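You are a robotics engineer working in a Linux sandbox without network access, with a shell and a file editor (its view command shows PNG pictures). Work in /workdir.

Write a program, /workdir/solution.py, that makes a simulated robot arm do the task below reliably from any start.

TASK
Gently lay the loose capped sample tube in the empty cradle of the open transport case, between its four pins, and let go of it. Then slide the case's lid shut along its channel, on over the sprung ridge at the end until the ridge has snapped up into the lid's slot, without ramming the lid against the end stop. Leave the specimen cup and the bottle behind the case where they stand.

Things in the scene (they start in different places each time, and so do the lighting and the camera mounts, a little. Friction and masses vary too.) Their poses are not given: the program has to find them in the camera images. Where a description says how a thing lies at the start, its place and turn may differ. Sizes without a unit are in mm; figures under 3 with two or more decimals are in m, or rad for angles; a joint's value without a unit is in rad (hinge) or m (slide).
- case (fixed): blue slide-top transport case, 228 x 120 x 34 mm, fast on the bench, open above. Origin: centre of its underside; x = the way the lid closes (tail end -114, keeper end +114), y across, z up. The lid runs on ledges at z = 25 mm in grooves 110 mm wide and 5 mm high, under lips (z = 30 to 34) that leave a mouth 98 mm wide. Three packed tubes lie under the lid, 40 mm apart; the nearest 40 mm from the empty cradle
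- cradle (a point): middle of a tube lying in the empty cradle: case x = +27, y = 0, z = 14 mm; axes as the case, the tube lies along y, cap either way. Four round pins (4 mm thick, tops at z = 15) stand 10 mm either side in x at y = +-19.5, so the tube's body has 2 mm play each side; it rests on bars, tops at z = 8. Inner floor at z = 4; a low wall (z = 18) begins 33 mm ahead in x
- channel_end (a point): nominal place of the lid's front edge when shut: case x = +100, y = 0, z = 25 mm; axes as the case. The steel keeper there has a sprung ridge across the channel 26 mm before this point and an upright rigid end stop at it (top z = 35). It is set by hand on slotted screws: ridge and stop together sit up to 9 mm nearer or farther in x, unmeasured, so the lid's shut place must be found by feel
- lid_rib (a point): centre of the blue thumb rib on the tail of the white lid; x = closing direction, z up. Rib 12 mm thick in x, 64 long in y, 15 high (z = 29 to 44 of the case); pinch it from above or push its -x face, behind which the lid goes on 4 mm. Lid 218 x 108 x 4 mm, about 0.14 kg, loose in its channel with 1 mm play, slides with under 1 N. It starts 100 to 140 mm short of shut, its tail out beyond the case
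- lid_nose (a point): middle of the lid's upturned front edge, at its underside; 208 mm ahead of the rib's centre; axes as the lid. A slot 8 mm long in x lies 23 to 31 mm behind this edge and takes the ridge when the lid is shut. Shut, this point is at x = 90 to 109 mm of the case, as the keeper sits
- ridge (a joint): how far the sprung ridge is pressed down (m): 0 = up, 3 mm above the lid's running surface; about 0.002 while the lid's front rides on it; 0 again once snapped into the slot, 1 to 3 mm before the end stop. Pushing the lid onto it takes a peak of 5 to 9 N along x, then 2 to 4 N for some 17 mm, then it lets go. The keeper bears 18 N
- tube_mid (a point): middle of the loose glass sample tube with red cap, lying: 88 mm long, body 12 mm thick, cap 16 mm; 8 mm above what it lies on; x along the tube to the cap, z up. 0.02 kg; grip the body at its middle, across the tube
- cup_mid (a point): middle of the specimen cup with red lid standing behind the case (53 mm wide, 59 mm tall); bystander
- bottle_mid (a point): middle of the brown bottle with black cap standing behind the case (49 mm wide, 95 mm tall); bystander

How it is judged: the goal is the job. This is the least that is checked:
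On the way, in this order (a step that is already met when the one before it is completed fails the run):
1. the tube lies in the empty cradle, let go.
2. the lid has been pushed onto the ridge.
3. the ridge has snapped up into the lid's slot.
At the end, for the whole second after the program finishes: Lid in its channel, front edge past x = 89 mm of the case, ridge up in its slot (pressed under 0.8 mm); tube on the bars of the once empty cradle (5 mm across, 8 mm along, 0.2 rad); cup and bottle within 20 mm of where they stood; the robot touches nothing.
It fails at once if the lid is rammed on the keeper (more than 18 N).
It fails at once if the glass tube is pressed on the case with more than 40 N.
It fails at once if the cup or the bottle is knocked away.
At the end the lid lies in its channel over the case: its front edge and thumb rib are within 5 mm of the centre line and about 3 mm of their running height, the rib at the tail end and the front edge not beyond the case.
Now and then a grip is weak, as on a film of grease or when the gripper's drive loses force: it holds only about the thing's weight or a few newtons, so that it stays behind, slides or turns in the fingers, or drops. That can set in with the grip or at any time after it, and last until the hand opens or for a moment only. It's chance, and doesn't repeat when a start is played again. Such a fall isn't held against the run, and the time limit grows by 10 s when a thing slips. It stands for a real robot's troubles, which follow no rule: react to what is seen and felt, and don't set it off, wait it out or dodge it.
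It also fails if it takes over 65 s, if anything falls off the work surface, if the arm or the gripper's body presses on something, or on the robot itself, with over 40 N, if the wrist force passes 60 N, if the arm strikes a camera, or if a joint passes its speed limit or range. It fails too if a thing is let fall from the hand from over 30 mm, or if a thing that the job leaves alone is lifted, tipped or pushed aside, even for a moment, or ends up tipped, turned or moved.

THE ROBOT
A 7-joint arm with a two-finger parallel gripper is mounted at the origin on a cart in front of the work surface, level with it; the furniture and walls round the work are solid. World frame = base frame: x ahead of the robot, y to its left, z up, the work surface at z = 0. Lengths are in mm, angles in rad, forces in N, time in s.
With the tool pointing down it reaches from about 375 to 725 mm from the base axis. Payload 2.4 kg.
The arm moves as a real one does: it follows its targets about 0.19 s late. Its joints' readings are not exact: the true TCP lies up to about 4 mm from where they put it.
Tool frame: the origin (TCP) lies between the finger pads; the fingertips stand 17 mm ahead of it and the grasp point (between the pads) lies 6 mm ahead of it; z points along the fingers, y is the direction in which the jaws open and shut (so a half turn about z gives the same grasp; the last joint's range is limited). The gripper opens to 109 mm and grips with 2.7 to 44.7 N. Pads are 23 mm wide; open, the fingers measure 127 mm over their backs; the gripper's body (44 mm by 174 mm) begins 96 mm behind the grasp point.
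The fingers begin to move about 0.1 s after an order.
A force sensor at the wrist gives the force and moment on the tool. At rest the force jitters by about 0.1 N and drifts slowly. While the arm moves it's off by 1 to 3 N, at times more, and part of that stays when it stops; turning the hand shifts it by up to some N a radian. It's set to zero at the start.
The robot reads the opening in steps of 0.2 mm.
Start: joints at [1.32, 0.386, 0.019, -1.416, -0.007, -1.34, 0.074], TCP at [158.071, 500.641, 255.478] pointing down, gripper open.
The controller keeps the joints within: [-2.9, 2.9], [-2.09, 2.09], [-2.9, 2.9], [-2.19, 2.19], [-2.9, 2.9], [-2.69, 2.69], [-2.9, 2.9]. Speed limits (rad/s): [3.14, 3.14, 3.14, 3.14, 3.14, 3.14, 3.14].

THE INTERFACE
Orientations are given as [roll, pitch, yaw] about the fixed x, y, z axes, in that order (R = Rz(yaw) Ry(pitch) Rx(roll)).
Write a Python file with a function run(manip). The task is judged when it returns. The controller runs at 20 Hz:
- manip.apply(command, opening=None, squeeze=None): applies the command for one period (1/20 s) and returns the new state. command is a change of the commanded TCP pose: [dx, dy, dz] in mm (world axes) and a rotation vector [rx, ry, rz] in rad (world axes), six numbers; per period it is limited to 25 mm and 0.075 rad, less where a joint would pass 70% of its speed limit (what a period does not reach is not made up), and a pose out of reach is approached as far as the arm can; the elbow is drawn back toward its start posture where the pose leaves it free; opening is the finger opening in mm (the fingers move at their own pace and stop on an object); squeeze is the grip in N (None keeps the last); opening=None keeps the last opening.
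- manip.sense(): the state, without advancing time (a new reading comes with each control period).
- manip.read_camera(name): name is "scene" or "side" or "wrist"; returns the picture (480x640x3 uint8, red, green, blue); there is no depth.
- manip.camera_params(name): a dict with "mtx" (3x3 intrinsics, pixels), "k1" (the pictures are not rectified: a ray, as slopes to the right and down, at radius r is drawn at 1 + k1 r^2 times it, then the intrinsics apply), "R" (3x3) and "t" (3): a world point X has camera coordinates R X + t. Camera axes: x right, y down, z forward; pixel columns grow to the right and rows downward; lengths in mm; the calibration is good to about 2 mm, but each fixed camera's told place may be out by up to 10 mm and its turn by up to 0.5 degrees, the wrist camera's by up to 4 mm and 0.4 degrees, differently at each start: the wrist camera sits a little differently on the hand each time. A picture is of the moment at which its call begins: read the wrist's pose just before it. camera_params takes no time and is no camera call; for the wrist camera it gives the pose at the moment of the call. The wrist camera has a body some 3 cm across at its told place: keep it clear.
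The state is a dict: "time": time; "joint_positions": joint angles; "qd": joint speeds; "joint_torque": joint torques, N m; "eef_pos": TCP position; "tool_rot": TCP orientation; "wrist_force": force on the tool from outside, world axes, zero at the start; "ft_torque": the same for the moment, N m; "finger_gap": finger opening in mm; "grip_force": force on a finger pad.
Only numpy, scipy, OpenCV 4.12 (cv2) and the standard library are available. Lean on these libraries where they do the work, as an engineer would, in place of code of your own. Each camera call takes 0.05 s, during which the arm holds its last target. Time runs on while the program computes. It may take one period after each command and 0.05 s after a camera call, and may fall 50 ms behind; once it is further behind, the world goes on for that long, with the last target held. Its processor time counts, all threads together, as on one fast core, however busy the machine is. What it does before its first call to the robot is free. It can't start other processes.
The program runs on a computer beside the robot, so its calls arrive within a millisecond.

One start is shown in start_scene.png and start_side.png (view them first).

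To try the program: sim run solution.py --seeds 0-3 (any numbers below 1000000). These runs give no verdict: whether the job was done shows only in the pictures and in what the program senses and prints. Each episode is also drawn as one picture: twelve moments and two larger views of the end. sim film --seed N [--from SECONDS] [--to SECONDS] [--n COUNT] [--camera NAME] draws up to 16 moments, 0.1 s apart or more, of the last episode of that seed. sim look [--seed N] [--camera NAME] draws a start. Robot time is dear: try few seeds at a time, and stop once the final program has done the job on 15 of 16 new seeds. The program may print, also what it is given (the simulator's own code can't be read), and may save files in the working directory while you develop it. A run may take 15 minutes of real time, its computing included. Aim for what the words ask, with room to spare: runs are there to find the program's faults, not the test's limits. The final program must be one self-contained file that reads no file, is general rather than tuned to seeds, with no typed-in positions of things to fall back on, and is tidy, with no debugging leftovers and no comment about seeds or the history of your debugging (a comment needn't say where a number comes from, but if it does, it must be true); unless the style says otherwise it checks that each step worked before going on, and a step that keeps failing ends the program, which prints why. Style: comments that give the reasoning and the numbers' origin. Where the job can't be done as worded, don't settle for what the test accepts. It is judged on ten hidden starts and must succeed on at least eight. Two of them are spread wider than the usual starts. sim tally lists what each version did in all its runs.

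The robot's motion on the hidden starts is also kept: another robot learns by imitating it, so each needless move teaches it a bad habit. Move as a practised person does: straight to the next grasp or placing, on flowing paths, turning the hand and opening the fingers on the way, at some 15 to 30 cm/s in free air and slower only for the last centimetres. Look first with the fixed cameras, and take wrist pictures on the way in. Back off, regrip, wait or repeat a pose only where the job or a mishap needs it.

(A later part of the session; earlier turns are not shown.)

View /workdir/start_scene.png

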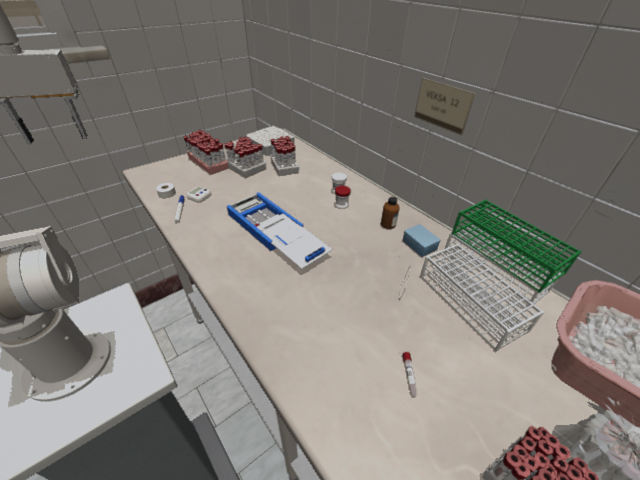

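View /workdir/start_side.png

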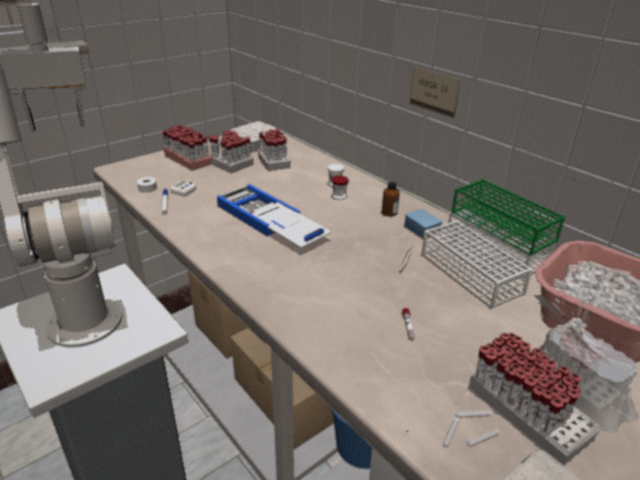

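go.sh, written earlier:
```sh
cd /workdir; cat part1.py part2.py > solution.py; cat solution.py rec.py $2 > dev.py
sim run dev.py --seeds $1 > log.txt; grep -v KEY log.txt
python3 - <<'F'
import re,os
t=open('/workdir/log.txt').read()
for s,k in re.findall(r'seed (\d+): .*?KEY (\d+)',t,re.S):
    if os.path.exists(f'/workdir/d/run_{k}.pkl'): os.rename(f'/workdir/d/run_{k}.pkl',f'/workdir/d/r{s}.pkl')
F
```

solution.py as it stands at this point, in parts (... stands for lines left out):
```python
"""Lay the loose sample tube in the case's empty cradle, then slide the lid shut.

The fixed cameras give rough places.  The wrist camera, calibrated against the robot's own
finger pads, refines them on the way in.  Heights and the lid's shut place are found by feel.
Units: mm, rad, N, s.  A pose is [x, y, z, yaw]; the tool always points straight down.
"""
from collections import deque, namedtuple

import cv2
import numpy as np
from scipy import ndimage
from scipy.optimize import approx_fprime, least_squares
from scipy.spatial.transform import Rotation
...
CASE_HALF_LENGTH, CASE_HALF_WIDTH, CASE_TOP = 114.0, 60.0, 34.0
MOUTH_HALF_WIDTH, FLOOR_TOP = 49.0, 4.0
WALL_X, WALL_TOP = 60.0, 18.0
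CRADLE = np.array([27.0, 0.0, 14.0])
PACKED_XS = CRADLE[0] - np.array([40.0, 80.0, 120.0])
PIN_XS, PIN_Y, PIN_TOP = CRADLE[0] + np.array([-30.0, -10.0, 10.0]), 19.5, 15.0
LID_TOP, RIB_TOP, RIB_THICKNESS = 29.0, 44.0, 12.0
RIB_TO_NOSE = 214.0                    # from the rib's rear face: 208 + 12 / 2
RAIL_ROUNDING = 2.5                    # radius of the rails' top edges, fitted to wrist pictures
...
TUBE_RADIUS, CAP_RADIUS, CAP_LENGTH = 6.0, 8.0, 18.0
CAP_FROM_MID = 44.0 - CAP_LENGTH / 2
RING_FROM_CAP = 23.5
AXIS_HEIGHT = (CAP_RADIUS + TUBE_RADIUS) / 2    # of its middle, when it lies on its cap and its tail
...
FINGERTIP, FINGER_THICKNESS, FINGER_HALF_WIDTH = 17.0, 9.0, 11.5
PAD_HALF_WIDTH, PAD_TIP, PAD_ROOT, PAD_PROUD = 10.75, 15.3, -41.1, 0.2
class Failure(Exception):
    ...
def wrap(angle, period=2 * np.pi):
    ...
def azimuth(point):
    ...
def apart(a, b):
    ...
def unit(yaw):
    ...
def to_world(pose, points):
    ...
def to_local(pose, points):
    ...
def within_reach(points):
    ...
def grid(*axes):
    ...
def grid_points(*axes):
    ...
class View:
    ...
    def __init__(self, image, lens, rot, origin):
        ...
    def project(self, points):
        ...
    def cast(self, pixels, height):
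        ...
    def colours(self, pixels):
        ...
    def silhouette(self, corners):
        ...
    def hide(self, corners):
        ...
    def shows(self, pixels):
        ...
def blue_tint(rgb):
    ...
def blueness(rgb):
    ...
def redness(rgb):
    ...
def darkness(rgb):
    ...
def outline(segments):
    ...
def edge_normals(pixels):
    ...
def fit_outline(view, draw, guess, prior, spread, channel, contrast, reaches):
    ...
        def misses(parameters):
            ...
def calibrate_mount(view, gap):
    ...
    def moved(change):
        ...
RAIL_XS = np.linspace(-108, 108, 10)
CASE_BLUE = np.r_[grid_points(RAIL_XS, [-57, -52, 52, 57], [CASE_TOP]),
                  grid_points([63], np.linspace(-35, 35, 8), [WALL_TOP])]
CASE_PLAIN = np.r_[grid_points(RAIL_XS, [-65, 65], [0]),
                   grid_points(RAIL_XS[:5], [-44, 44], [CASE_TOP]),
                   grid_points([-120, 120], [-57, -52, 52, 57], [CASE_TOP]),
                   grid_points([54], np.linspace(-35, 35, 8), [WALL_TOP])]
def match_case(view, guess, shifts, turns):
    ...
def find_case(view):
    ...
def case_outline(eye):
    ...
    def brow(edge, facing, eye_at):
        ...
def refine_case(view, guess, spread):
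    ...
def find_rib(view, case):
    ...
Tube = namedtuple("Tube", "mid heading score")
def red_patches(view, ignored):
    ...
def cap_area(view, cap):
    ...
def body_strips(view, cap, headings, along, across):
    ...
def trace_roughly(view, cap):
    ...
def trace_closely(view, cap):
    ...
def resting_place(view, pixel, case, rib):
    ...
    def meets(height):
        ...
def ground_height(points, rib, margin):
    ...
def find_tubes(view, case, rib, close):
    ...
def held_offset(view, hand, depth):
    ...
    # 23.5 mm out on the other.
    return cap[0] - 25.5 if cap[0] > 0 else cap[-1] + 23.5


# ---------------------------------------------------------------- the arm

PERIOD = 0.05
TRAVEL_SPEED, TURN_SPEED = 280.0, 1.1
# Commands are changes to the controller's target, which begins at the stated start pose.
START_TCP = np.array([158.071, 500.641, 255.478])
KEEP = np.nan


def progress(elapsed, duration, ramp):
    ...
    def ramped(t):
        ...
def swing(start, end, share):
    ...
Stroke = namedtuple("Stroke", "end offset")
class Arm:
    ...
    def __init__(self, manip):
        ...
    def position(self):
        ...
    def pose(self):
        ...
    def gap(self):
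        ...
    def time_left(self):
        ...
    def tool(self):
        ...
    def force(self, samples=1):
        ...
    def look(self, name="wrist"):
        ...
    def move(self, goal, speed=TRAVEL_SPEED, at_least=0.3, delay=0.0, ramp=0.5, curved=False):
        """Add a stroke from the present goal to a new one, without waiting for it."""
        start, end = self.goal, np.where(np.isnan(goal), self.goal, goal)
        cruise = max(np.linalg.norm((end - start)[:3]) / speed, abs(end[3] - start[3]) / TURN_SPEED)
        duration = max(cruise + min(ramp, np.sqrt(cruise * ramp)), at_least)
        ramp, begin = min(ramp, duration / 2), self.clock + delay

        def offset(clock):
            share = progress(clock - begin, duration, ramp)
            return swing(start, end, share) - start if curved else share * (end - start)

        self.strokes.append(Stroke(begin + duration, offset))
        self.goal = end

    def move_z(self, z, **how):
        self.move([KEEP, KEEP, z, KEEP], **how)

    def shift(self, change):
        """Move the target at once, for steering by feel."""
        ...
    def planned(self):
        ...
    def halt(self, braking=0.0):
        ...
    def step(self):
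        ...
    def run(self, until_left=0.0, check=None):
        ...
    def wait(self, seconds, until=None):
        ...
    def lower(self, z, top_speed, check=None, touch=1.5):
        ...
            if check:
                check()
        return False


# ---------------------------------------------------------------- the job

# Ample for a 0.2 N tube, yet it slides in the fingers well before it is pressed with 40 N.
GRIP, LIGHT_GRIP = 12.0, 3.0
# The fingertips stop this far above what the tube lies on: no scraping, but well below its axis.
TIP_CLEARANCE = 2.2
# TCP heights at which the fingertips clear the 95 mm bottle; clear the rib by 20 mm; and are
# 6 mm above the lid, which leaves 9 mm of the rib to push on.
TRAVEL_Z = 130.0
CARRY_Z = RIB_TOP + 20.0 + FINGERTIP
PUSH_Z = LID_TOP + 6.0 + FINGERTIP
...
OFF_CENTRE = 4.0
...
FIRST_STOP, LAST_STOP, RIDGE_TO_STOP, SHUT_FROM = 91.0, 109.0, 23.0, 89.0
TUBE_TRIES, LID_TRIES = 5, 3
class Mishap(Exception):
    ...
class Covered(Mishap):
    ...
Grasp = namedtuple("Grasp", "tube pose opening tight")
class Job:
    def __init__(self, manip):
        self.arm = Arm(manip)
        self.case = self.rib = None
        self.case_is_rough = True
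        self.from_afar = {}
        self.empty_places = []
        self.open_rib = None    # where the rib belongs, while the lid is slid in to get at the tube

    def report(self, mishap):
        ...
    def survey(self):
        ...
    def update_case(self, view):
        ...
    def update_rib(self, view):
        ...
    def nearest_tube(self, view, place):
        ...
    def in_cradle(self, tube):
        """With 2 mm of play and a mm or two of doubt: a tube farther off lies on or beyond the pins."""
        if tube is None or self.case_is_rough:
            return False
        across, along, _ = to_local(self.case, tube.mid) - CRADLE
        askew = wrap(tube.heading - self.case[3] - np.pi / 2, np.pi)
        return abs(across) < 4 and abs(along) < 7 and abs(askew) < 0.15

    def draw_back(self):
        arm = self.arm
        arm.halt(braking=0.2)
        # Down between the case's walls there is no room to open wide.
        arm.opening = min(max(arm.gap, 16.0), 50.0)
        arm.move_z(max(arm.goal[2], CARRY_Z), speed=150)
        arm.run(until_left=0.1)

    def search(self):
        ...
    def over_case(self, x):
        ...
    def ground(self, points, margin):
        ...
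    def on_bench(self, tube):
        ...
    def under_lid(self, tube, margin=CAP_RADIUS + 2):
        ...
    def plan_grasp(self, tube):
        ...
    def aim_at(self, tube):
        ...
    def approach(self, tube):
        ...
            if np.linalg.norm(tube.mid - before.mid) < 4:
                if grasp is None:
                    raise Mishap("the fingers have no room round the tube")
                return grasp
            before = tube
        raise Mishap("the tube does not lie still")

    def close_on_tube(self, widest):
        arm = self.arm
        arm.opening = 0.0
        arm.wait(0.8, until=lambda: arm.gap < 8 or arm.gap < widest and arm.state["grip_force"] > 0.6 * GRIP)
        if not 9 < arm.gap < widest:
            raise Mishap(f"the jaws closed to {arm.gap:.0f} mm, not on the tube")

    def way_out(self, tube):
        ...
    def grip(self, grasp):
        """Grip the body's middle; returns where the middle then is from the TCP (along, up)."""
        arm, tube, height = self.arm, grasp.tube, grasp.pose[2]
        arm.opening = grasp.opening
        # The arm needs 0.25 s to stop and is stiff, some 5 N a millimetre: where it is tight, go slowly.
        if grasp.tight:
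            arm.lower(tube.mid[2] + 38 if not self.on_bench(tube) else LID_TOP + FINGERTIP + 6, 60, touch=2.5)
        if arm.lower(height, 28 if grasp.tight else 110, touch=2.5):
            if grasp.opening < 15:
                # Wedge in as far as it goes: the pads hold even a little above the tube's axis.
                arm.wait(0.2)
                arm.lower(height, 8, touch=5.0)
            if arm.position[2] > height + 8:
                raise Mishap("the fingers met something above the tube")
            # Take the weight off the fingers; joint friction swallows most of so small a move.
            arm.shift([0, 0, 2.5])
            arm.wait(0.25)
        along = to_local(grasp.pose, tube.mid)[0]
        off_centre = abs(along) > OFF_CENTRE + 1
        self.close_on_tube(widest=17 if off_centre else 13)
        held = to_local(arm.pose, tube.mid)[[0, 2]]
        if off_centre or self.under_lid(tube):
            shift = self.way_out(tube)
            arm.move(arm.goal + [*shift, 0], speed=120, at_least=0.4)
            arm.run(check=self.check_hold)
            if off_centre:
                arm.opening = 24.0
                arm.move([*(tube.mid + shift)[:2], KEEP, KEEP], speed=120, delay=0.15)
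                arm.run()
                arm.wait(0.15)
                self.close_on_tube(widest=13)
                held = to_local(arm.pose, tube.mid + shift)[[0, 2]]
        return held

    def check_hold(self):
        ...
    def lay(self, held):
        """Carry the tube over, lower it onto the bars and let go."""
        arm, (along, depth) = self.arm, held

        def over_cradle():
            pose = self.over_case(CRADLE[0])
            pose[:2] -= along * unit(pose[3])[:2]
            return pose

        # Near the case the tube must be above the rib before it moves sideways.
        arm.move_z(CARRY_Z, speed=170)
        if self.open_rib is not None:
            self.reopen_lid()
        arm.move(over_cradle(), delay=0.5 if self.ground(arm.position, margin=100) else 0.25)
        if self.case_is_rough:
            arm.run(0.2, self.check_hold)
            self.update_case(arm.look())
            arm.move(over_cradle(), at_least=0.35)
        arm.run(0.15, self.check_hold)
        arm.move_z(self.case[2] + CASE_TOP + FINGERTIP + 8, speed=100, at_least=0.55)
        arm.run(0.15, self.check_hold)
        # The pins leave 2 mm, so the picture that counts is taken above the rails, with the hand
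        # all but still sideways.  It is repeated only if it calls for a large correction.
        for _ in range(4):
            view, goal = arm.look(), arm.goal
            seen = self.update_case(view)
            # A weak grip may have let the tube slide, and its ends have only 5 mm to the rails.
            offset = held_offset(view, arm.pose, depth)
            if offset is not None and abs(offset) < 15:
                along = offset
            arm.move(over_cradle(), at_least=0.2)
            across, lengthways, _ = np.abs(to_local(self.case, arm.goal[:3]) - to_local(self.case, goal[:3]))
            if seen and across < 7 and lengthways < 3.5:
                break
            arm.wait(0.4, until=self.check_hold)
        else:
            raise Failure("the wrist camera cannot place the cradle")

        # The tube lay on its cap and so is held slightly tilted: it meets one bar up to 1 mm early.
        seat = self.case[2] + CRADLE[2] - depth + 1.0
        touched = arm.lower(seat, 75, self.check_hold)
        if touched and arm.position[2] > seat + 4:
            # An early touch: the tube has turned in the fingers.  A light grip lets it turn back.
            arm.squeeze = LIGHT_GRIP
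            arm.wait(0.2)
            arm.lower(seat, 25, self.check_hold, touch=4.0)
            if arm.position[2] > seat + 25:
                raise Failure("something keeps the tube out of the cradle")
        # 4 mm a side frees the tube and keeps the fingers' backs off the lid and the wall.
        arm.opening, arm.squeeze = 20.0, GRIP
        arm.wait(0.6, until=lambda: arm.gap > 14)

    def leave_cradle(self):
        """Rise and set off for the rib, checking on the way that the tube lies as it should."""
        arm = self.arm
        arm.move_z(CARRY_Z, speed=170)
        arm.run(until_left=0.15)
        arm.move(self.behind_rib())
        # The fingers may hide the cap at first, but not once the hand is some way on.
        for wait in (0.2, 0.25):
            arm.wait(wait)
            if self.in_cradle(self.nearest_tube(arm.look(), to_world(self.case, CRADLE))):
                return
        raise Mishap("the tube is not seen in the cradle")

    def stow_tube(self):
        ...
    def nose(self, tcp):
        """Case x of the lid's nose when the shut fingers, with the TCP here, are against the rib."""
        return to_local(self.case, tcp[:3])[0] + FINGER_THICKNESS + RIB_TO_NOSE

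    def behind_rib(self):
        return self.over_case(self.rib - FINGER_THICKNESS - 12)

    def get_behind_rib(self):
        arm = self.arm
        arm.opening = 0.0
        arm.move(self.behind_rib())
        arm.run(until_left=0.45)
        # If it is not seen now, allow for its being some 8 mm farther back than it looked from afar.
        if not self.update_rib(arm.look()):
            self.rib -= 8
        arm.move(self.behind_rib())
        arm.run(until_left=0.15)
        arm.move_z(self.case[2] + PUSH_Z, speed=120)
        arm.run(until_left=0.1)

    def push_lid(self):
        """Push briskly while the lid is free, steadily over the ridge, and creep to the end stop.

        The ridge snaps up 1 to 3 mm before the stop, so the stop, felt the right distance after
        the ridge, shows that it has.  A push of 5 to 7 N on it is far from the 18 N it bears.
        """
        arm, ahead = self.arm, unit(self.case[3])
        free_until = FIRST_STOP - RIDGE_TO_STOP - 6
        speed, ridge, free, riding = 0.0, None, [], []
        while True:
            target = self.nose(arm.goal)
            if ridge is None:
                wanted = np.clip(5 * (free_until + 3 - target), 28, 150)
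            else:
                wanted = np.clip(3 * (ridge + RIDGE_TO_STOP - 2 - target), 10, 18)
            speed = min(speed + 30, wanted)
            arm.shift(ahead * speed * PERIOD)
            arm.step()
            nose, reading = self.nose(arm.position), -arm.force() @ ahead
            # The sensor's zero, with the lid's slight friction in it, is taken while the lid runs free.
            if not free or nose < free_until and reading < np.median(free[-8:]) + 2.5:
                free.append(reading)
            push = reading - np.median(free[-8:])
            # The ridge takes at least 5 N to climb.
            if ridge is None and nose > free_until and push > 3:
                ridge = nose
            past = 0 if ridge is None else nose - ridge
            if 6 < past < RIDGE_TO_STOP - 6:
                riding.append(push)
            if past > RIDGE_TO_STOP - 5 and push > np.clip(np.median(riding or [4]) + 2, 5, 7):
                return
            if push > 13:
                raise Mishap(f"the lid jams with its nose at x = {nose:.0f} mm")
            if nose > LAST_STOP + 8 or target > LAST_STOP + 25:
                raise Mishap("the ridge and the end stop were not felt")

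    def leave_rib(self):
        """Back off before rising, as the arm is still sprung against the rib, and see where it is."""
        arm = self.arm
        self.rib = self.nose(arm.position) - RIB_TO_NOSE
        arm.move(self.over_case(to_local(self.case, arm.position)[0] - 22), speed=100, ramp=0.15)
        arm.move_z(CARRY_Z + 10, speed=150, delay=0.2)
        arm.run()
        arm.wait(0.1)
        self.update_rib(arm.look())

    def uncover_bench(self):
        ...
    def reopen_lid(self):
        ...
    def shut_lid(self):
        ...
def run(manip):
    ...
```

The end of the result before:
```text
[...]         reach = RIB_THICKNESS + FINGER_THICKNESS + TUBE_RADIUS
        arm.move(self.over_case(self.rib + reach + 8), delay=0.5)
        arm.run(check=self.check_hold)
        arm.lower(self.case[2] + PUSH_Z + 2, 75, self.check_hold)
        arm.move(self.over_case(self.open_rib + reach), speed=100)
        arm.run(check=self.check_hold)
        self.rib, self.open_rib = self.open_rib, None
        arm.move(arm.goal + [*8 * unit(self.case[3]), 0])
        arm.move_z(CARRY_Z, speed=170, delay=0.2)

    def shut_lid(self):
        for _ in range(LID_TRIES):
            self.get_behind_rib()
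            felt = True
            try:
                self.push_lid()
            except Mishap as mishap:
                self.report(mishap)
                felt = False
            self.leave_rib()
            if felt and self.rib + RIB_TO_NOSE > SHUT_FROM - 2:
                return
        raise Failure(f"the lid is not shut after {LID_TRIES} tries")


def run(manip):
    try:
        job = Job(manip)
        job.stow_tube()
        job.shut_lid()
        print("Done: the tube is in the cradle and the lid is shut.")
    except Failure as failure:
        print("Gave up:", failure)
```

```bash
cd /workdir; cat > t9.py <<'E'
import pickle,solution as S,numpy as np,cv2
np.set_printoptions(suppress=True,precision=0)
class A:
    def look(s,n): c,im=s.d[n]; return S.View(im,c,c['R'],-c['R'].T@c['t'])
R=[]
for i in range(60):
    j=S.Job.__new__(S.Job);j.arm=A();j.arm.d=pickle.load(open(f'd/s{i}.pkl','rb'));j.case=None;j.from_afar={};j.empty_places=[]
    t=j.survey();v=j.arm.look('scene');rgb=v.image.astype('f4');r,g,b=np.moveaxis(rgb,-1,0)
    def big(m,z):
        n,l,st,ce=cv2.connectedComponentsWithStats(m.astype('u1'));P=v.cast(ce[1:],z);ok=(P[:,0]>560)&(P[:,0]<950)&(abs(P[:,1]-100)<330)
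        return P[np.argmax(st[1:,4]*ok)]
    cup=big(S.redness(rgb)>.22,54);bot=big(((r-b)/(r+10)>.35)&(g>b*1.12)&(r<170),38)
    cr=S.to_world(j.case,S.CRADLE);path=np.linspace(t.mid,cr,100)
    D=[np.hypot(*(path-p)[:,:2].T).min() for p in (cup,bot)]
    R.append([i,*t.mid[:2],*cup[:2],*bot[:2],*S.to_local(j.case,cup)[:2],*S.to_local(j.case,bot)[:2],*D])
R=np.array(R);print(R.min(0));print(R.max(0));print(R[np.argsort(R[:,-2:].min(1))[:8]])
E
python3 t9.py
```

```text
[   0.  368. -486.  712.   14.  719. -110. -213. -387. -351. -400.  127.
  146.]
[  59.  661. -188.  824.  141.  883.   13.  112. -120.   30.  -99.  389.
  391.]
[[  58.  413. -307.  727.  117.  790.  -50.   -1. -124. -160. -205.  127.
   249.]
 [  38.  493. -372.  734.   82.  766. -108.   73. -126. -119. -137.  135.
   183.]
 [  51.  472. -310.  797.   70.  793.  -29.  112. -140.   12. -146.  164.
   146.]
 [  21.  368. -421.  742.   96.  832.  -80.  -26. -140. -184. -259.  149.
   299.]
 [  10.  440. -355.  745.   90.  874.  -16.   68. -148.  -17. -292.  154.
   295.]
 [   7.  409. -240.  743.   92.  745.  -77.  -70. -134. -237. -155.  158.
   233.]
 [  47.  661. -188.  752.  141.  770.    9.   99. -161.  -27. -201.  176.
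   158.]
 [  14.  461. -447.  770.   89.  883.   13.  -78. -125. -179. -217.  160.
   288.]]
```

```bash
cd /workdir; python3 - <<'E'
s=open('part2.py').read()
s=s.replace("TRAVEL_SPEED, TURN_SPEED = 280.0, 1.1","# At this speed a step that makes up for a picture still fits in the 25 mm allowed per period.\nTRAVEL_SPEED, TURN_SPEED = 240.0, 1.1")
s=s.replace('''        cruise = max(np.linalg.norm((end - start)[:3]) / speed, abs(end[3] - start[3]) / TURN_SPEED)
''','''
        def way(share):
            return swing(start, end, share) - start if curved else share * (end - start)

        length = np.linalg.norm(np.diff([way(share)[:3] for share in (0, 0.25, 0.5, 0.75, 1)], axis=0), axis=1).sum()
        cruise = max(length / speed, abs(end[3] - start[3]) / TURN_SPEED)
''').replace('''
        def offset(clock):
            share = progress(clock - begin, duration, ramp)
            return swing(start, end, share) - start if curved else share * (end - start)

        self.strokes.append(Stroke(begin + duration, offset))
''','''        self.strokes.append(Stroke(begin + duration, lambda clock: way(progress(clock - begin, duration, ramp))))
''')
a=s.index("    def push_lid");b=s.index("    def leave_rib")
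t=s[a:b]
t=t.replace("speed, ridge, free, riding = 0.0, None, [], []","speed, free, riding = 0.0, [], []")
t=t.replace("if ridge is None","if self.ridge is None").replace("(ridge + RIDGE","(self.ridge + RIDGE").replace("                ridge = nose","                self.ridge = nose").replace("nose - ridge","nose - self.ridge").replace("% (ridge,","% (self.ridge,")
t=t.replace("            if push > 13:","            # The ridge takes 9 N at most, and the push still grows a little while the arm stops.\n            if push > 12:")
s=s[:a]+t+s[b:]
s=s.replace("        self.from_afar = {}\n        self.empty_places = []\n","        self.from_afar = {}     # the case and rib as each fixed camera places them\n        self.empty_places = []  # where the wrist camera found no tube after all\n        self.ridge = None       # where the nose met the ridge; kept, so that a retry knows the stop\n")
s=s.replace('''        if grasp.tight:
            arm.lower(tube.mid[2] + 38 if not self.on_bench(tube) else LID_TOP + FINGERTIP + 6, 60, touch=2.5)
''','''        if grasp.tight and self.on_bench(tube):
            arm.lower(PUSH_Z, 60, touch=2.5)
''')
s=s.replace("    def draw_back(self):\n",'    def draw_back(self):\n        """Break off and rise clear of the case."""\n')
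s=s.replace("    def close_on_tube(self, widest):\n",'    def close_on_tube(self, widest):\n        """The opening tells what is held: about 12 mm for the body, 16 mm for the cap."""\n')
s=s.replace('''    def get_behind_rib(self):
''','''    def get_behind_rib(self):
        """Shut the fingers on the way and come down behind the rib, to push with a finger's back."""
''')
s=s.replace("# Ample for a 0.2 N tube, yet it slides in the fingers well before it is pressed with 40 N.","# Ample for a 0.2 N tube, and light enough that it should slide in the fingers before it bears 40 N.")
s=s.replace('''        # Near the case the tube must be above the rib before it moves sideways.
        arm.move_z(CARRY_Z, speed=170)
        if self.open_rib is not None:
            self.reopen_lid()
''','''        arm.move_z(CARRY_Z, speed=170)
        if self.open_rib is not None:
            self.reopen_lid()
        # Near the case the tube must be above the rib before it moves sideways.
''')
open('part2.py','w').write(s)
s=open('part1.py').read()
s=s.replace("refines them on the way in.  Heights and the lid's shut place are found by feel.","refines them on the way in.  The lid's shut place is found by feel.")
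open('part1.py','w').write(s)
E
cat > hook.py <<'E'

_sv=Job.survey;_pl=Job.push_lid;_n={}
def _s(self):
    t=_sv(self)
    if 's' not in _n: _n['s']=1; return None
    return t
def _p(self):
    _pl(self)
    if 'p' not in _n: _n['p']=1; raise Mishap('FORCED')
Job.survey=_s;Job.push_lid=_p
E
bash go.sh 2 hook.py | grep -v match; sed -n 1,420p solution.py; awk 'length>120' solution.py
```

```text
seed 2: ran (30.15 s)
  peaks (forces smoothed over 0.04 s; joint_speed as a share of its limit): {'wrist_N': 7.91, 'joint_speed': 0.18}
  printed:
    0.1 s: the tube is nowhere to be seen
      case [519.75  15.39  -1.21   1.37] [ -4.8    5.91 130.46]
      end nose 52.5 0.7
      search 91.0 [-274.91  -28.96    7.61] 4.255857062596879
      cradle -301.9 -29.0 -0.46 0.79
      aim (array([-275.21,  -27.79,    7.61]), 4.26, 0.82) -164.0 (30, array([  0. ,   0. , -12.2]))
      aim (array([-274.18,  -27.42,    7.61]), 4.26, 0.85) -164.0 (30, array([  0. ,   0. , -12.2]))
      gap 11.448 [  0.18 -11.66] 11.05
      case [520.42  15.84  -1.88   1.37] [27.34 -1.09 72.52]
      offset 0.0 0.17762464707339473
      seat True 0.71 [27.   -0.   27.37] [  0.18 -11.66] 18.05
      cradle -0.3 -0.5 -0.01 0.85
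      shut 79.2 23.3 5.3 2.2 24.25
    24.2 s: FORCED
      end nose 102.0 0.5
      shut 79.2 23.4 6.2 0.1 27.8
      end nose 102.0 0.6
    Done: the tube is in the cradle and the lid is shut.
    END t=28.80
1 run
"""Lay the loose sample tube in the case's empty cradle, then slide the lid shut.

The fixed cameras give rough places.  The wrist camera, calibrated against the robot's own
finger pads, refines them on the way in.  The lid's shut place is found by feel.
Units: mm, rad, N, s.  A pose is [x, y, z, yaw]; the tool always points straight down.
"""
from collections import deque, namedtuple

import cv2
import numpy as np
from scipy import ndimage
from scipy.optimize import approx_fprime, least_squares
from scipy.spatial.transform import Rotation

cv2.setNumThreads(1)

# Case and lid, in the case's frame (from the task description).
CASE_HALF_LENGTH, CASE_HALF_WIDTH, CASE_TOP = 114.0, 60.0, 34.0
MOUTH_HALF_WIDTH, FLOOR_TOP = 49.0, 4.0
WALL_X, WALL_TOP = 60.0, 18.0
CRADLE = np.array([27.0, 0.0, 14.0])
PACKED_XS = CRADLE[0] - np.array([40.0, 80.0, 120.0])
PIN_XS, PIN_Y, PIN_TOP = CRADLE[0] + np.array([-30.0, -10.0, 10.0]), 19.5, 15.0
LID_TOP, RIB_TOP, RIB_THICKNESS = 29.0, 44.0, 12.0
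RIB_TO_NOSE = 214.0                    # from the rib's rear face: 208 + 12 / 2
RAIL_ROUNDING = 2.5                    # radius of the rails' top edges, fitted to wrist pictures

# Tube.  The cap's length and the place of the label's blue ring were measured in wrist pictures.
TUBE_RADIUS, CAP_RADIUS, CAP_LENGTH = 6.0, 8.0, 18.0
CAP_FROM_MID = 44.0 - CAP_LENGTH / 2
RING_FROM_CAP = 23.5
AXIS_HEIGHT = (CAP_RADIUS + TUBE_RADIUS) / 2    # of its middle, when it lies on its cap and its tail

# Hand.  The black pad's outline in the tool frame was measured in wrist pictures.
FINGERTIP, FINGER_THICKNESS, FINGER_HALF_WIDTH = 17.0, 9.0, 11.5
PAD_HALF_WIDTH, PAD_TIP, PAD_ROOT, PAD_PROUD = 10.75, 15.3, -41.1, 0.2


class Failure(Exception):
    """A step could not be done; the message says why."""


# ---------------------------------------------------------------- geometry

def wrap(angle, period=2 * np.pi):
    return (angle + period / 2) % period - period / 2


def azimuth(point):
    return np.arctan2(point[1], point[0])


def apart(a, b):
    """Distance over the bench."""
    return np.hypot(a[0] - b[0], a[1] - b[1])


def unit(yaw):
    return np.array([np.cos(yaw), np.sin(yaw), 0.0])


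def to_world(pose, points):
    """Points given in the frame of a pose, or of a stack of poses that broadcasts with them."""
    pose, points = np.asarray(pose, float), np.asarray(points, float)
    c, s = np.cos(pose[..., 3]), np.sin(pose[..., 3])
    x, y, z = np.moveaxis(points, -1, 0)
    return np.stack(np.broadcast_arrays(pose[..., 0] + c * x - s * y,
                                        pose[..., 1] + s * x + c * y, pose[..., 2] + z), -1)


def to_local(pose, points):
    return to_world([0, 0, 0, -pose[3]], np.asarray(points) - pose[:3])


def within_reach(points):
    """The arm's 375 to 725 mm, widened by a tube's half length and a fixed camera's error."""
    return np.abs(np.hypot(points[..., 0], points[..., 1]) - 550) < 235


def grid(*axes):
    return np.stack(np.meshgrid(*axes, indexing="ij"), -1).astype(float)


def grid_points(*axes):
    return grid(*axes).reshape(-1, len(axes))


# ---------------------------------------------------------------- pictures

class View:
    """A picture and the camera that took it; rot turns world axes into camera axes."""

    def __init__(self, image, lens, rot, origin):
        self.image, self.lens, self.rot, self.origin = image, lens, rot, origin
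        self.clear = np.zeros(image.shape[:2], np.uint8)
        self.clear[3:-3, 3:-3] = 1
        self.focal, self.centre = np.diag(lens["mtx"])[:2], lens["mtx"][:2, 2]

    def project(self, points):
        local = (points - self.origin) @ self.rot.T
        slopes = local[..., :2] / local[..., 2:]
        radius2 = slopes[..., :1] ** 2 + slopes[..., 1:] ** 2
        return slopes * (1 + self.lens["k1"] * radius2) * self.focal + self.centre

    def cast(self, pixels, height):
        """Where the pixels' rays meet the level plane at this height."""
        pixels = np.asarray(pixels, float)
        slopes = cv2.undistortPoints(pixels.reshape(-1, 1, 2), self.lens["mtx"],
                                     np.array([self.lens["k1"], 0, 0, 0])).reshape(-1, 2)
        rays = np.c_[slopes, np.ones(len(slopes))] @ self.rot
        points = self.origin + rays * (height - self.origin[2]) / rays[:, 2:]
        return points.reshape(*pixels.shape[:-1], 3)

    def colours(self, pixels):
        """Interpolated colours; outside the picture its border goes on, which makes no edge."""
        where = pixels.reshape(len(pixels), -1, 2).astype(np.float32)
        found = cv2.remap(self.image, where, None, cv2.INTER_LINEAR, borderMode=cv2.BORDER_REPLICATE)
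        return found.reshape(*pixels.shape[:-1], 3).astype(np.float32)

    def silhouette(self, corners):
        return cv2.convexHull(self.project(corners).round().astype(np.int32))

    def hide(self, corners):
        """Mark what lies behind this convex body as not shown."""
        cv2.fillConvexPoly(self.clear, self.silhouette(corners), 0)

    def shows(self, pixels):
        u, v = np.moveaxis(np.clip(pixels, 0, np.array(self.clear.shape[::-1]) - 1).astype(int), -1, 0)
        return self.clear[v, u] > 0


def blue_tint(rgb):
    """About 0 on grey and 0.6 on the case.  A ratio, so that the arm's hard shadow hardly changes it."""
    return (rgb[..., 2] - rgb[..., 0]) / (rgb[..., 2] + 10)


def blueness(rgb):
    """0 for no and 1 for yes, even under glare, which may halve the tint."""
    return np.clip((blue_tint(rgb) - 0.12) / 0.2, 0, 1)


def redness(rgb):
    """About 0.7 on a red cap; green in excess of blue counts against, which drops brown glass."""
    r, g, b = np.moveaxis(rgb, -1, 0)
    return (r - np.maximum(g, b) - np.maximum(g - b, 0)) / (r + 10)


def darkness(rgb):
    return -rgb.mean(-1)


def outline(segments):
    """(start, end, outward, count) segments -> points, points a step along, points a step out."""
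    rows = []
    for start, end, outward, count in segments:
        points = np.linspace(start, end, count)
        along = np.subtract(end, start)
        rows.append([points, points + along / np.linalg.norm(along), points + outward])
    return np.concatenate(rows, axis=1)


def edge_normals(pixels):
    """Outward unit normals of a projected outline."""
    normals = (pixels[1] - pixels[0])[:, ::-1] * [1, -1]
    normals *= np.sign((normals * (pixels[2] - pixels[0])).sum(1))[:, None]
    return normals / (np.linalg.norm(normals, axis=1)[:, None] + 1e-9)


def fit_outline(view, draw, guess, prior, spread, channel, contrast, reaches):
    """Move the outline draw(parameters) onto the places where the channel falls off outward.

    Each pass searches so many pixels to either side.  The prior, with its spread, holds what the
    picture leaves open.  Returns the parameters and which points lie within a pixel of an edge.
    """
    for reach in reaches:
        pixels = draw(guess)
        normals = edge_normals(pixels)
        steps = np.arange(-reach - 1, reach + 1.01, 0.25)
        profile = channel(view.colours(pixels[0][:, None] + steps[:, None] * normals[:, None]))
        fall = profile[:, :-8] - profile[:, 8:]
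        edges = pixels[0] + steps[4:-4][fall.argmax(1)][:, None] * normals
        seen = (fall.max(1) > contrast) & view.shows(pixels[0])

        def misses(parameters):
            return ((draw(parameters)[0] - edges) * normals).sum(1)

        # Within a pass the misses are as good as linear in the parameters, which keeps the fit quick.
        slopes = np.r_[approx_fprime(guess, misses, 1e-3 * spread)[seen] * spread, 0.5 * np.eye(len(guess))]
        now = np.r_[misses(guess)[seen], 0.5 * (guess - prior) / spread]
        guess = guess + spread * least_squares(lambda step: now + slopes @ step, np.zeros(len(guess)),
                                               lambda step: slopes.copy(), loss="soft_l1", f_scale=0.5,
                                               ftol=1e-4, max_nfev=30).x
    return guess, seen & (np.abs(misses(guess)) < 1)


def calibrate_mount(view, gap):
    """The wrist camera's true turn and place, from a view (in the tool frame) of the open pads.

    Seen against the pads, whatever error is left cancels for things near the fingertips.
    """
    segments = []
    for side in (-1, 1):
        y, w = side * (gap / 2 - PAD_PROUD), PAD_HALF_WIDTH
        segments += [((w - 2, y, PAD_TIP), (2 - w, y, PAD_TIP), (0, -side, 0), 12),
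                     ((-w, y, PAD_TIP - 3), (-w, y, PAD_ROOT + 3), (-1, 0, 0), 24),
                     ((-w, y + side, PAD_ROOT), (-w, y + 2.2 * side, PAD_ROOT), (-1, 0, 0), 4),
                     ((w, y + 0.6 * side, PAD_TIP), (w, y + 1.8 * side, PAD_TIP), (1, 0, 0), 4)]
    pads = outline(segments)

    def moved(change):
        turn = Rotation.from_rotvec(change[3:]).as_matrix()
        return View(view.image, view.lens, turn @ view.rot, view.origin + change[:3])

    # The told place is out by up to 4 mm, which is wider than the edge search: try shifts first.
    shifts = grid_points(*[np.arange(-4.9, 5, 0.7)] * 3)
    pixels = view.project(pads[0] - shifts[:, None])
    across = 1.5 * edge_normals(view.project(pads))
    fall = darkness(view.colours(pixels - across) - view.colours(pixels + across))
    guess = np.r_[shifts[np.clip(fall, -30, 30).mean(1).argmax()], 0, 0, 0]
    change, fitted = fit_outline(view, lambda p: moved(p).project(pads), guess, np.zeros(6),
                                 np.array([2, 2, 2, 0.002, 0.002, 0.002]), darkness, 5, (3, 2))
    if fitted.mean() < 0.5:
        raise Failure("the wrist camera does not show the finger pads")
    return moved(change).rot, moved(change).origin


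# Points on the case's two rails and cross wall, which are blue, and points beside them.
RAIL_XS = np.linspace(-108, 108, 10)
CASE_BLUE = np.r_[grid_points(RAIL_XS, [-57, -52, 52, 57], [CASE_TOP]),
                  grid_points([63], np.linspace(-35, 35, 8), [WALL_TOP])]
CASE_PLAIN = np.r_[grid_points(RAIL_XS, [-65, 65], [0]),
                   grid_points(RAIL_XS[:5], [-44, 44], [CASE_TOP]),
                   grid_points([-120, 120], [-57, -52, 52, 57], [CASE_TOP]),
                   grid_points([54], np.linspace(-35, 35, 8), [WALL_TOP])]


def match_case(view, guess, shifts, turns):
    """The shifted and turned pose at which the case's blue pattern fits best, and how well."""
    poses = guess + grid_points(shifts, shifts, [0], turns)
    blue, plain = (blueness(view.colours(view.project(to_world(poses[:, None], points)))).mean(1)
                   for points in (CASE_BLUE, CASE_PLAIN))
    best = (blue - plain).argmax()
    return poses[best], blue[best] - plain[best]


def find_case(view):
    """Rough (pose, rib) from a fixed camera, starting at the largest deep-blue patches within reach."""
    rgb = view.image.astype(np.float32)
    deep_blue = (blueness(rgb) > 0.7) & (rgb[..., 1] < 0.8 * rgb[..., 2])
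    _, _, stats, centres = cv2.connectedComponentsWithStats(deep_blue.astype(np.uint8))
    centres = view.cast(centres[1 + np.argsort(-stats[1:, cv2.CC_STAT_AREA])], LID_TOP)
    for centre in centres[within_reach(centres)][:2]:
        # Glare or the keeper may cut the patch in two, so take all the blue near it.  It bunches
        # most when looked at along the rails.
        points = view.cast(np.argwhere(deep_blue)[:, ::-1], LID_TOP)
        points = points[np.linalg.norm(points - centre, axis=1) < 170]
        yaws = np.radians(np.arange(0, 180, 2))
        bunching = [(np.bincount(((points - centre) @ unit(yaw + np.pi / 2) / 6 + 30).astype(int)) ** 2).sum()
                    for yaw in yaws]
        guess = np.r_[points[:, :2].mean(0), 0, yaws[np.argmax(bunching)]]
        guess, _ = match_case(view, guess, np.arange(-60, 61, 6), [0])
        # Either end may be the tail: the right one has the better fit and the rib behind it.
        fits = [match_case(view, guess + [0, 0, 0, flip], np.arange(-12, 13, 3), np.linspace(-0.06, 0.06, 7))
                for flip in (0, np.pi)]
        for pose, score in sorted(fits, key=lambda fit: -fit[1]):
            rib = find_rib(view, pose)
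            if score > 0.35 and rib is not None:
                return pose, rib
    return None, None


def case_outline(eye):
    """The edges that bound the case's blue, seen from this point in its frame."""
    def brow(edge, facing, eye_at):
        """Where the line of sight grazes a rounded top edge: (its level coordinate, z)."""
        slant = np.arctan2(facing * (edge - eye_at), eye[2] - CASE_TOP)
        return (edge - facing * RAIL_ROUNDING * (1 - np.cos(slant)),
                CASE_TOP - RAIL_ROUNDING * (1 - np.sin(slant)))

    wall_z = WALL_TOP if eye[0] > WALL_X else FLOOR_TOP
    segments = [((WALL_X, -35, wall_z), (WALL_X, 35, wall_z), (-1, 0, 0), 16)]
    for side in (-1, 1):
        outer, inner, end = side * np.array([CASE_HALF_WIDTH, MOUTH_HALF_WIDTH, CASE_HALF_LENGTH])
        y, z = brow(outer, side, eye[1]) if side * eye[1] < CASE_HALF_WIDTH else (outer, 0)
        segments.append(((-105, y, z), (105, y, z), (0, side, 0), 36))
        if side * eye[1] > MOUTH_HALF_WIDTH:
            y, z = brow(inner, -side, eye[1])
            segments.append(((-105, y, z), (50, y, z), (0, -side, 0), 16))
        if side * eye[0] < CASE_HALF_LENGTH:
            x, z = brow(end, side, eye[0])
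            segments += [((x, y - 2, z), (x, y + 2, z), (side, 0, 0), 8) for y in (-54.5, 54.5)]
    return outline(segments)


def refine_case(view, guess, spread):
    """The case's pose from its blue edges in a wrist picture, or None if they do not fit."""
    edges = case_outline(to_local(guess, view.origin))
    pose, fitted = fit_outline(view, lambda p: view.project(to_world(p, edges)), guess, guess,
                               np.array(spread), blue_tint, 0.1, (12, 5, 2))
    crosswise = edges[2][:, 0] != edges[0][:, 0]
    held_both_ways = (fitted & crosswise).sum() >= 8 and (fitted & ~crosswise).sum() >= 24
    # The case stands on the bench, whose height the arm's readings miss by about 4 mm at most.
    return pose if held_both_ways and abs(pose[2]) < 6 else None


def find_rib(view, case):
    """Case x of the thumb rib's rear face, or None."""
    xs = np.arange(-290, -80, 0.5)
    pixels = view.project(to_world(case, grid(xs, np.linspace(-20, 20, 9), [RIB_TOP])[:, :, 0]))
    shown = view.shows(pixels)
    found = np.flatnonzero((blueness(view.colours(pixels)) * shown).mean(1) > 0.4)
    if len(found) < 10 or np.ptp(xs[found]) > 45 or found[0] < 4 or found[-1] > len(xs) - 5:
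        return None
    # The near face widens the patch, but its far side, if nothing hides it, is an edge of the rib's top.
    if to_local(case, view.origin)[0] > xs[found[0]]:
        return xs[found[0]] if shown[found[0] - 4].mean() > 0.4 else None
    return xs[found[-1]] - RIB_THICKNESS if shown[found[-1] + 4].mean() > 0.4 else None


Tube = namedtuple("Tube", "mid heading score")


def red_patches(view, ignored):
    """Centre and area, in pixels, of each red patch outside the convex body with these corners.

    Glare, shadow and blur may weaken a cap's redness from 0.7 to 0.25, so each patch is found
    with a low threshold and then cut at half of its own strength.
    """
    red = redness(view.image.astype(np.float32))
    cv2.fillConvexPoly(red, view.silhouette(ignored), 0)
    count, labels, stats, _ = cv2.connectedComponentsWithStats((red > 0.15).astype(np.uint8))
    for label in range(1, count):
        left, top, width, height, area = stats[label]
        if 8 < area < 6000:
            box = np.s_[top:top + height, left:left + width]
            inside = labels[box] == label
            pixels = np.argwhere(inside & (red[box] > 0.5 * np.percentile(red[box][inside], 80)))
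            yield pixels.mean(0)[::-1] + [left, top], len(pixels)


def cap_area(view, cap):
    """About how many pixels a cap covers at this place, whichever way it points."""
    ray = view.rot @ (cap - view.origin)
    return 2 * CAP_RADIUS * CAP_LENGTH * view.focal.prod() * np.linalg.norm(ray) / ray[2] ** 3


def body_strips(view, cap, headings, along, across):
    """Colours [heading, along, across] where the body would lie; along runs away from the cap."""
    poses = np.c_[np.tile(cap, (len(headings), 1)), headings + np.pi]
    return view.colours(view.project(to_world(poses[:, None, None], grid(along, across, [0])[:, :, 0])))


def trace_roughly(view, cap):
    """From afar the body is a streak that differs from the ground on both of its sides."""
    headings = np.radians(np.arange(0, 360, 4))
    strips = np.log(body_strips(view, cap, headings, np.arange(18, 76, 2), [-17, -3, 0, 3, 17]) + 10)
    left, body, right = strips[:, :, :1], strips[:, :, 1:4], strips[:, :, 4:]
    # Contrast counts only up to 12%, so that a long faint streak beats a short dark shadow.
    streak = np.minimum(np.minimum(np.abs(body - left), np.abs(body - right)), 0.12).mean((1, 2, 3))
    scores = streak - 0.3 * np.minimum(np.abs(left - right), 0.12).mean((1, 2, 3))
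    return headings[scores.argmax()], scores.max()


def trace_closely(view, cap):
    """From near by, the body shows as two long edges with the label's blue ring between them.

    Either alone could be a shadow or a neighbour's ring, so the score is their product.
    """
    headings = np.radians(np.arange(0, 360, 1.5))
    tint = blue_tint(body_strips(view, cap, headings, RING_FROM_CAP + np.arange(-7, 7.1), np.arange(-4, 4.1, 2)))
    ring = np.clip((tint[:, 3:-3] - np.maximum(tint[:, :-6], tint[:, 6:])).mean(2).max(1), 0, 0.08) / 0.08
    across = TUBE_RADIUS + np.array([-0.8, 0.8])
    strips = np.log(body_strips(view, cap, headings, np.arange(12, 72, 2), np.r_[across, -across]) + 10)
    edges = np.minimum(np.abs(strips[:, :, ::2] - strips[:, :, 1::2]).mean(-1), 0.2).mean(1) / 0.2
    scores = ring * np.sqrt(edges.prod(1))
    return headings[scores.argmax()], scores.max()


def resting_place(view, pixel, case, rib):
    """Where a cap seen at this pixel is, taking it to lie on the first thing that its ray meets.

    None for the cap of a packed tube.
    """
    def meets(height):
        point = view.cast(pixel, case[2] + height)
        x, y, _ = to_local(case, point)
        return point, x, abs(y)

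    inside, x, y = meets(CRADLE[2] + 1)
    in_case = abs(x) < CASE_HALF_LENGTH and y < MOUTH_HALF_WIDTH
    if np.abs(x - PACKED_XS).min() < 8 and abs(y - CAP_FROM_MID) < 10:
        return None
    point, x, y = meets(CASE_TOP + CAP_RADIUS)
    if abs(x) < CASE_HALF_LENGTH and MOUTH_HALF_WIDTH < y < CASE_HALF_WIDTH:
        return point
    point, x, y = meets(LID_TOP + CAP_RADIUS)
    if (rib < x < rib + RIB_TO_NOSE or WALL_X < x < CASE_HALF_LENGTH) and y < MOUTH_HALF_WIDTH + 2:
        return point
    # The arm's height error changes across the bench, so only half of that at the case counts there.
    return inside if in_case else view.cast(pixel, case[2] / 2 + CAP_RADIUS)


def ground_height(points, rib, margin):
    """Height of the case, lid and packed tube under these points of its frame, grown by a margin."""
    blocks = [  # x from, x to, |y| from, |y| to, top
        (rib, rib + RIB_THICKNESS, 0, 32, RIB_TOP),
        (rib - 4, rib + RIB_TO_NOSE, 0, 54, LID_TOP),
        (-CASE_HALF_LENGTH, CASE_HALF_LENGTH, MOUTH_HALF_WIDTH, CASE_HALF_WIDTH, CASE_TOP),
        (WALL_X, CASE_HALF_LENGTH, 0, MOUTH_HALF_WIDTH, LID_TOP),
        (-CASE_HALF_LENGTH, PACKED_XS[0] + TUBE_RADIUS, 0, MOUTH_HALF_WIDTH, CRADLE[2] + TUBE_RADIUS),
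        *((x - 2, x + 2, PIN_Y - 2, PIN_Y + 2, PIN_TOP) for x in PIN_XS)]
    x, y = points[..., 0], np.abs(points[..., 1])
    return np.max([top * ((x0 - margin < x) & (x < x1 + margin) & (y0 - margin < y) & (y < y1 + margin))
                   for x0, x1, y0, y1, top in blocks], axis=0)


def find_tubes(view, case, rib, close):
    """Loose tubes within reach, the clearest first: a lone red patch of a cap's size, with a body."""
    tubes = []
    # A cap lying next to that of the nearest packed tube would make one patch with it.
```

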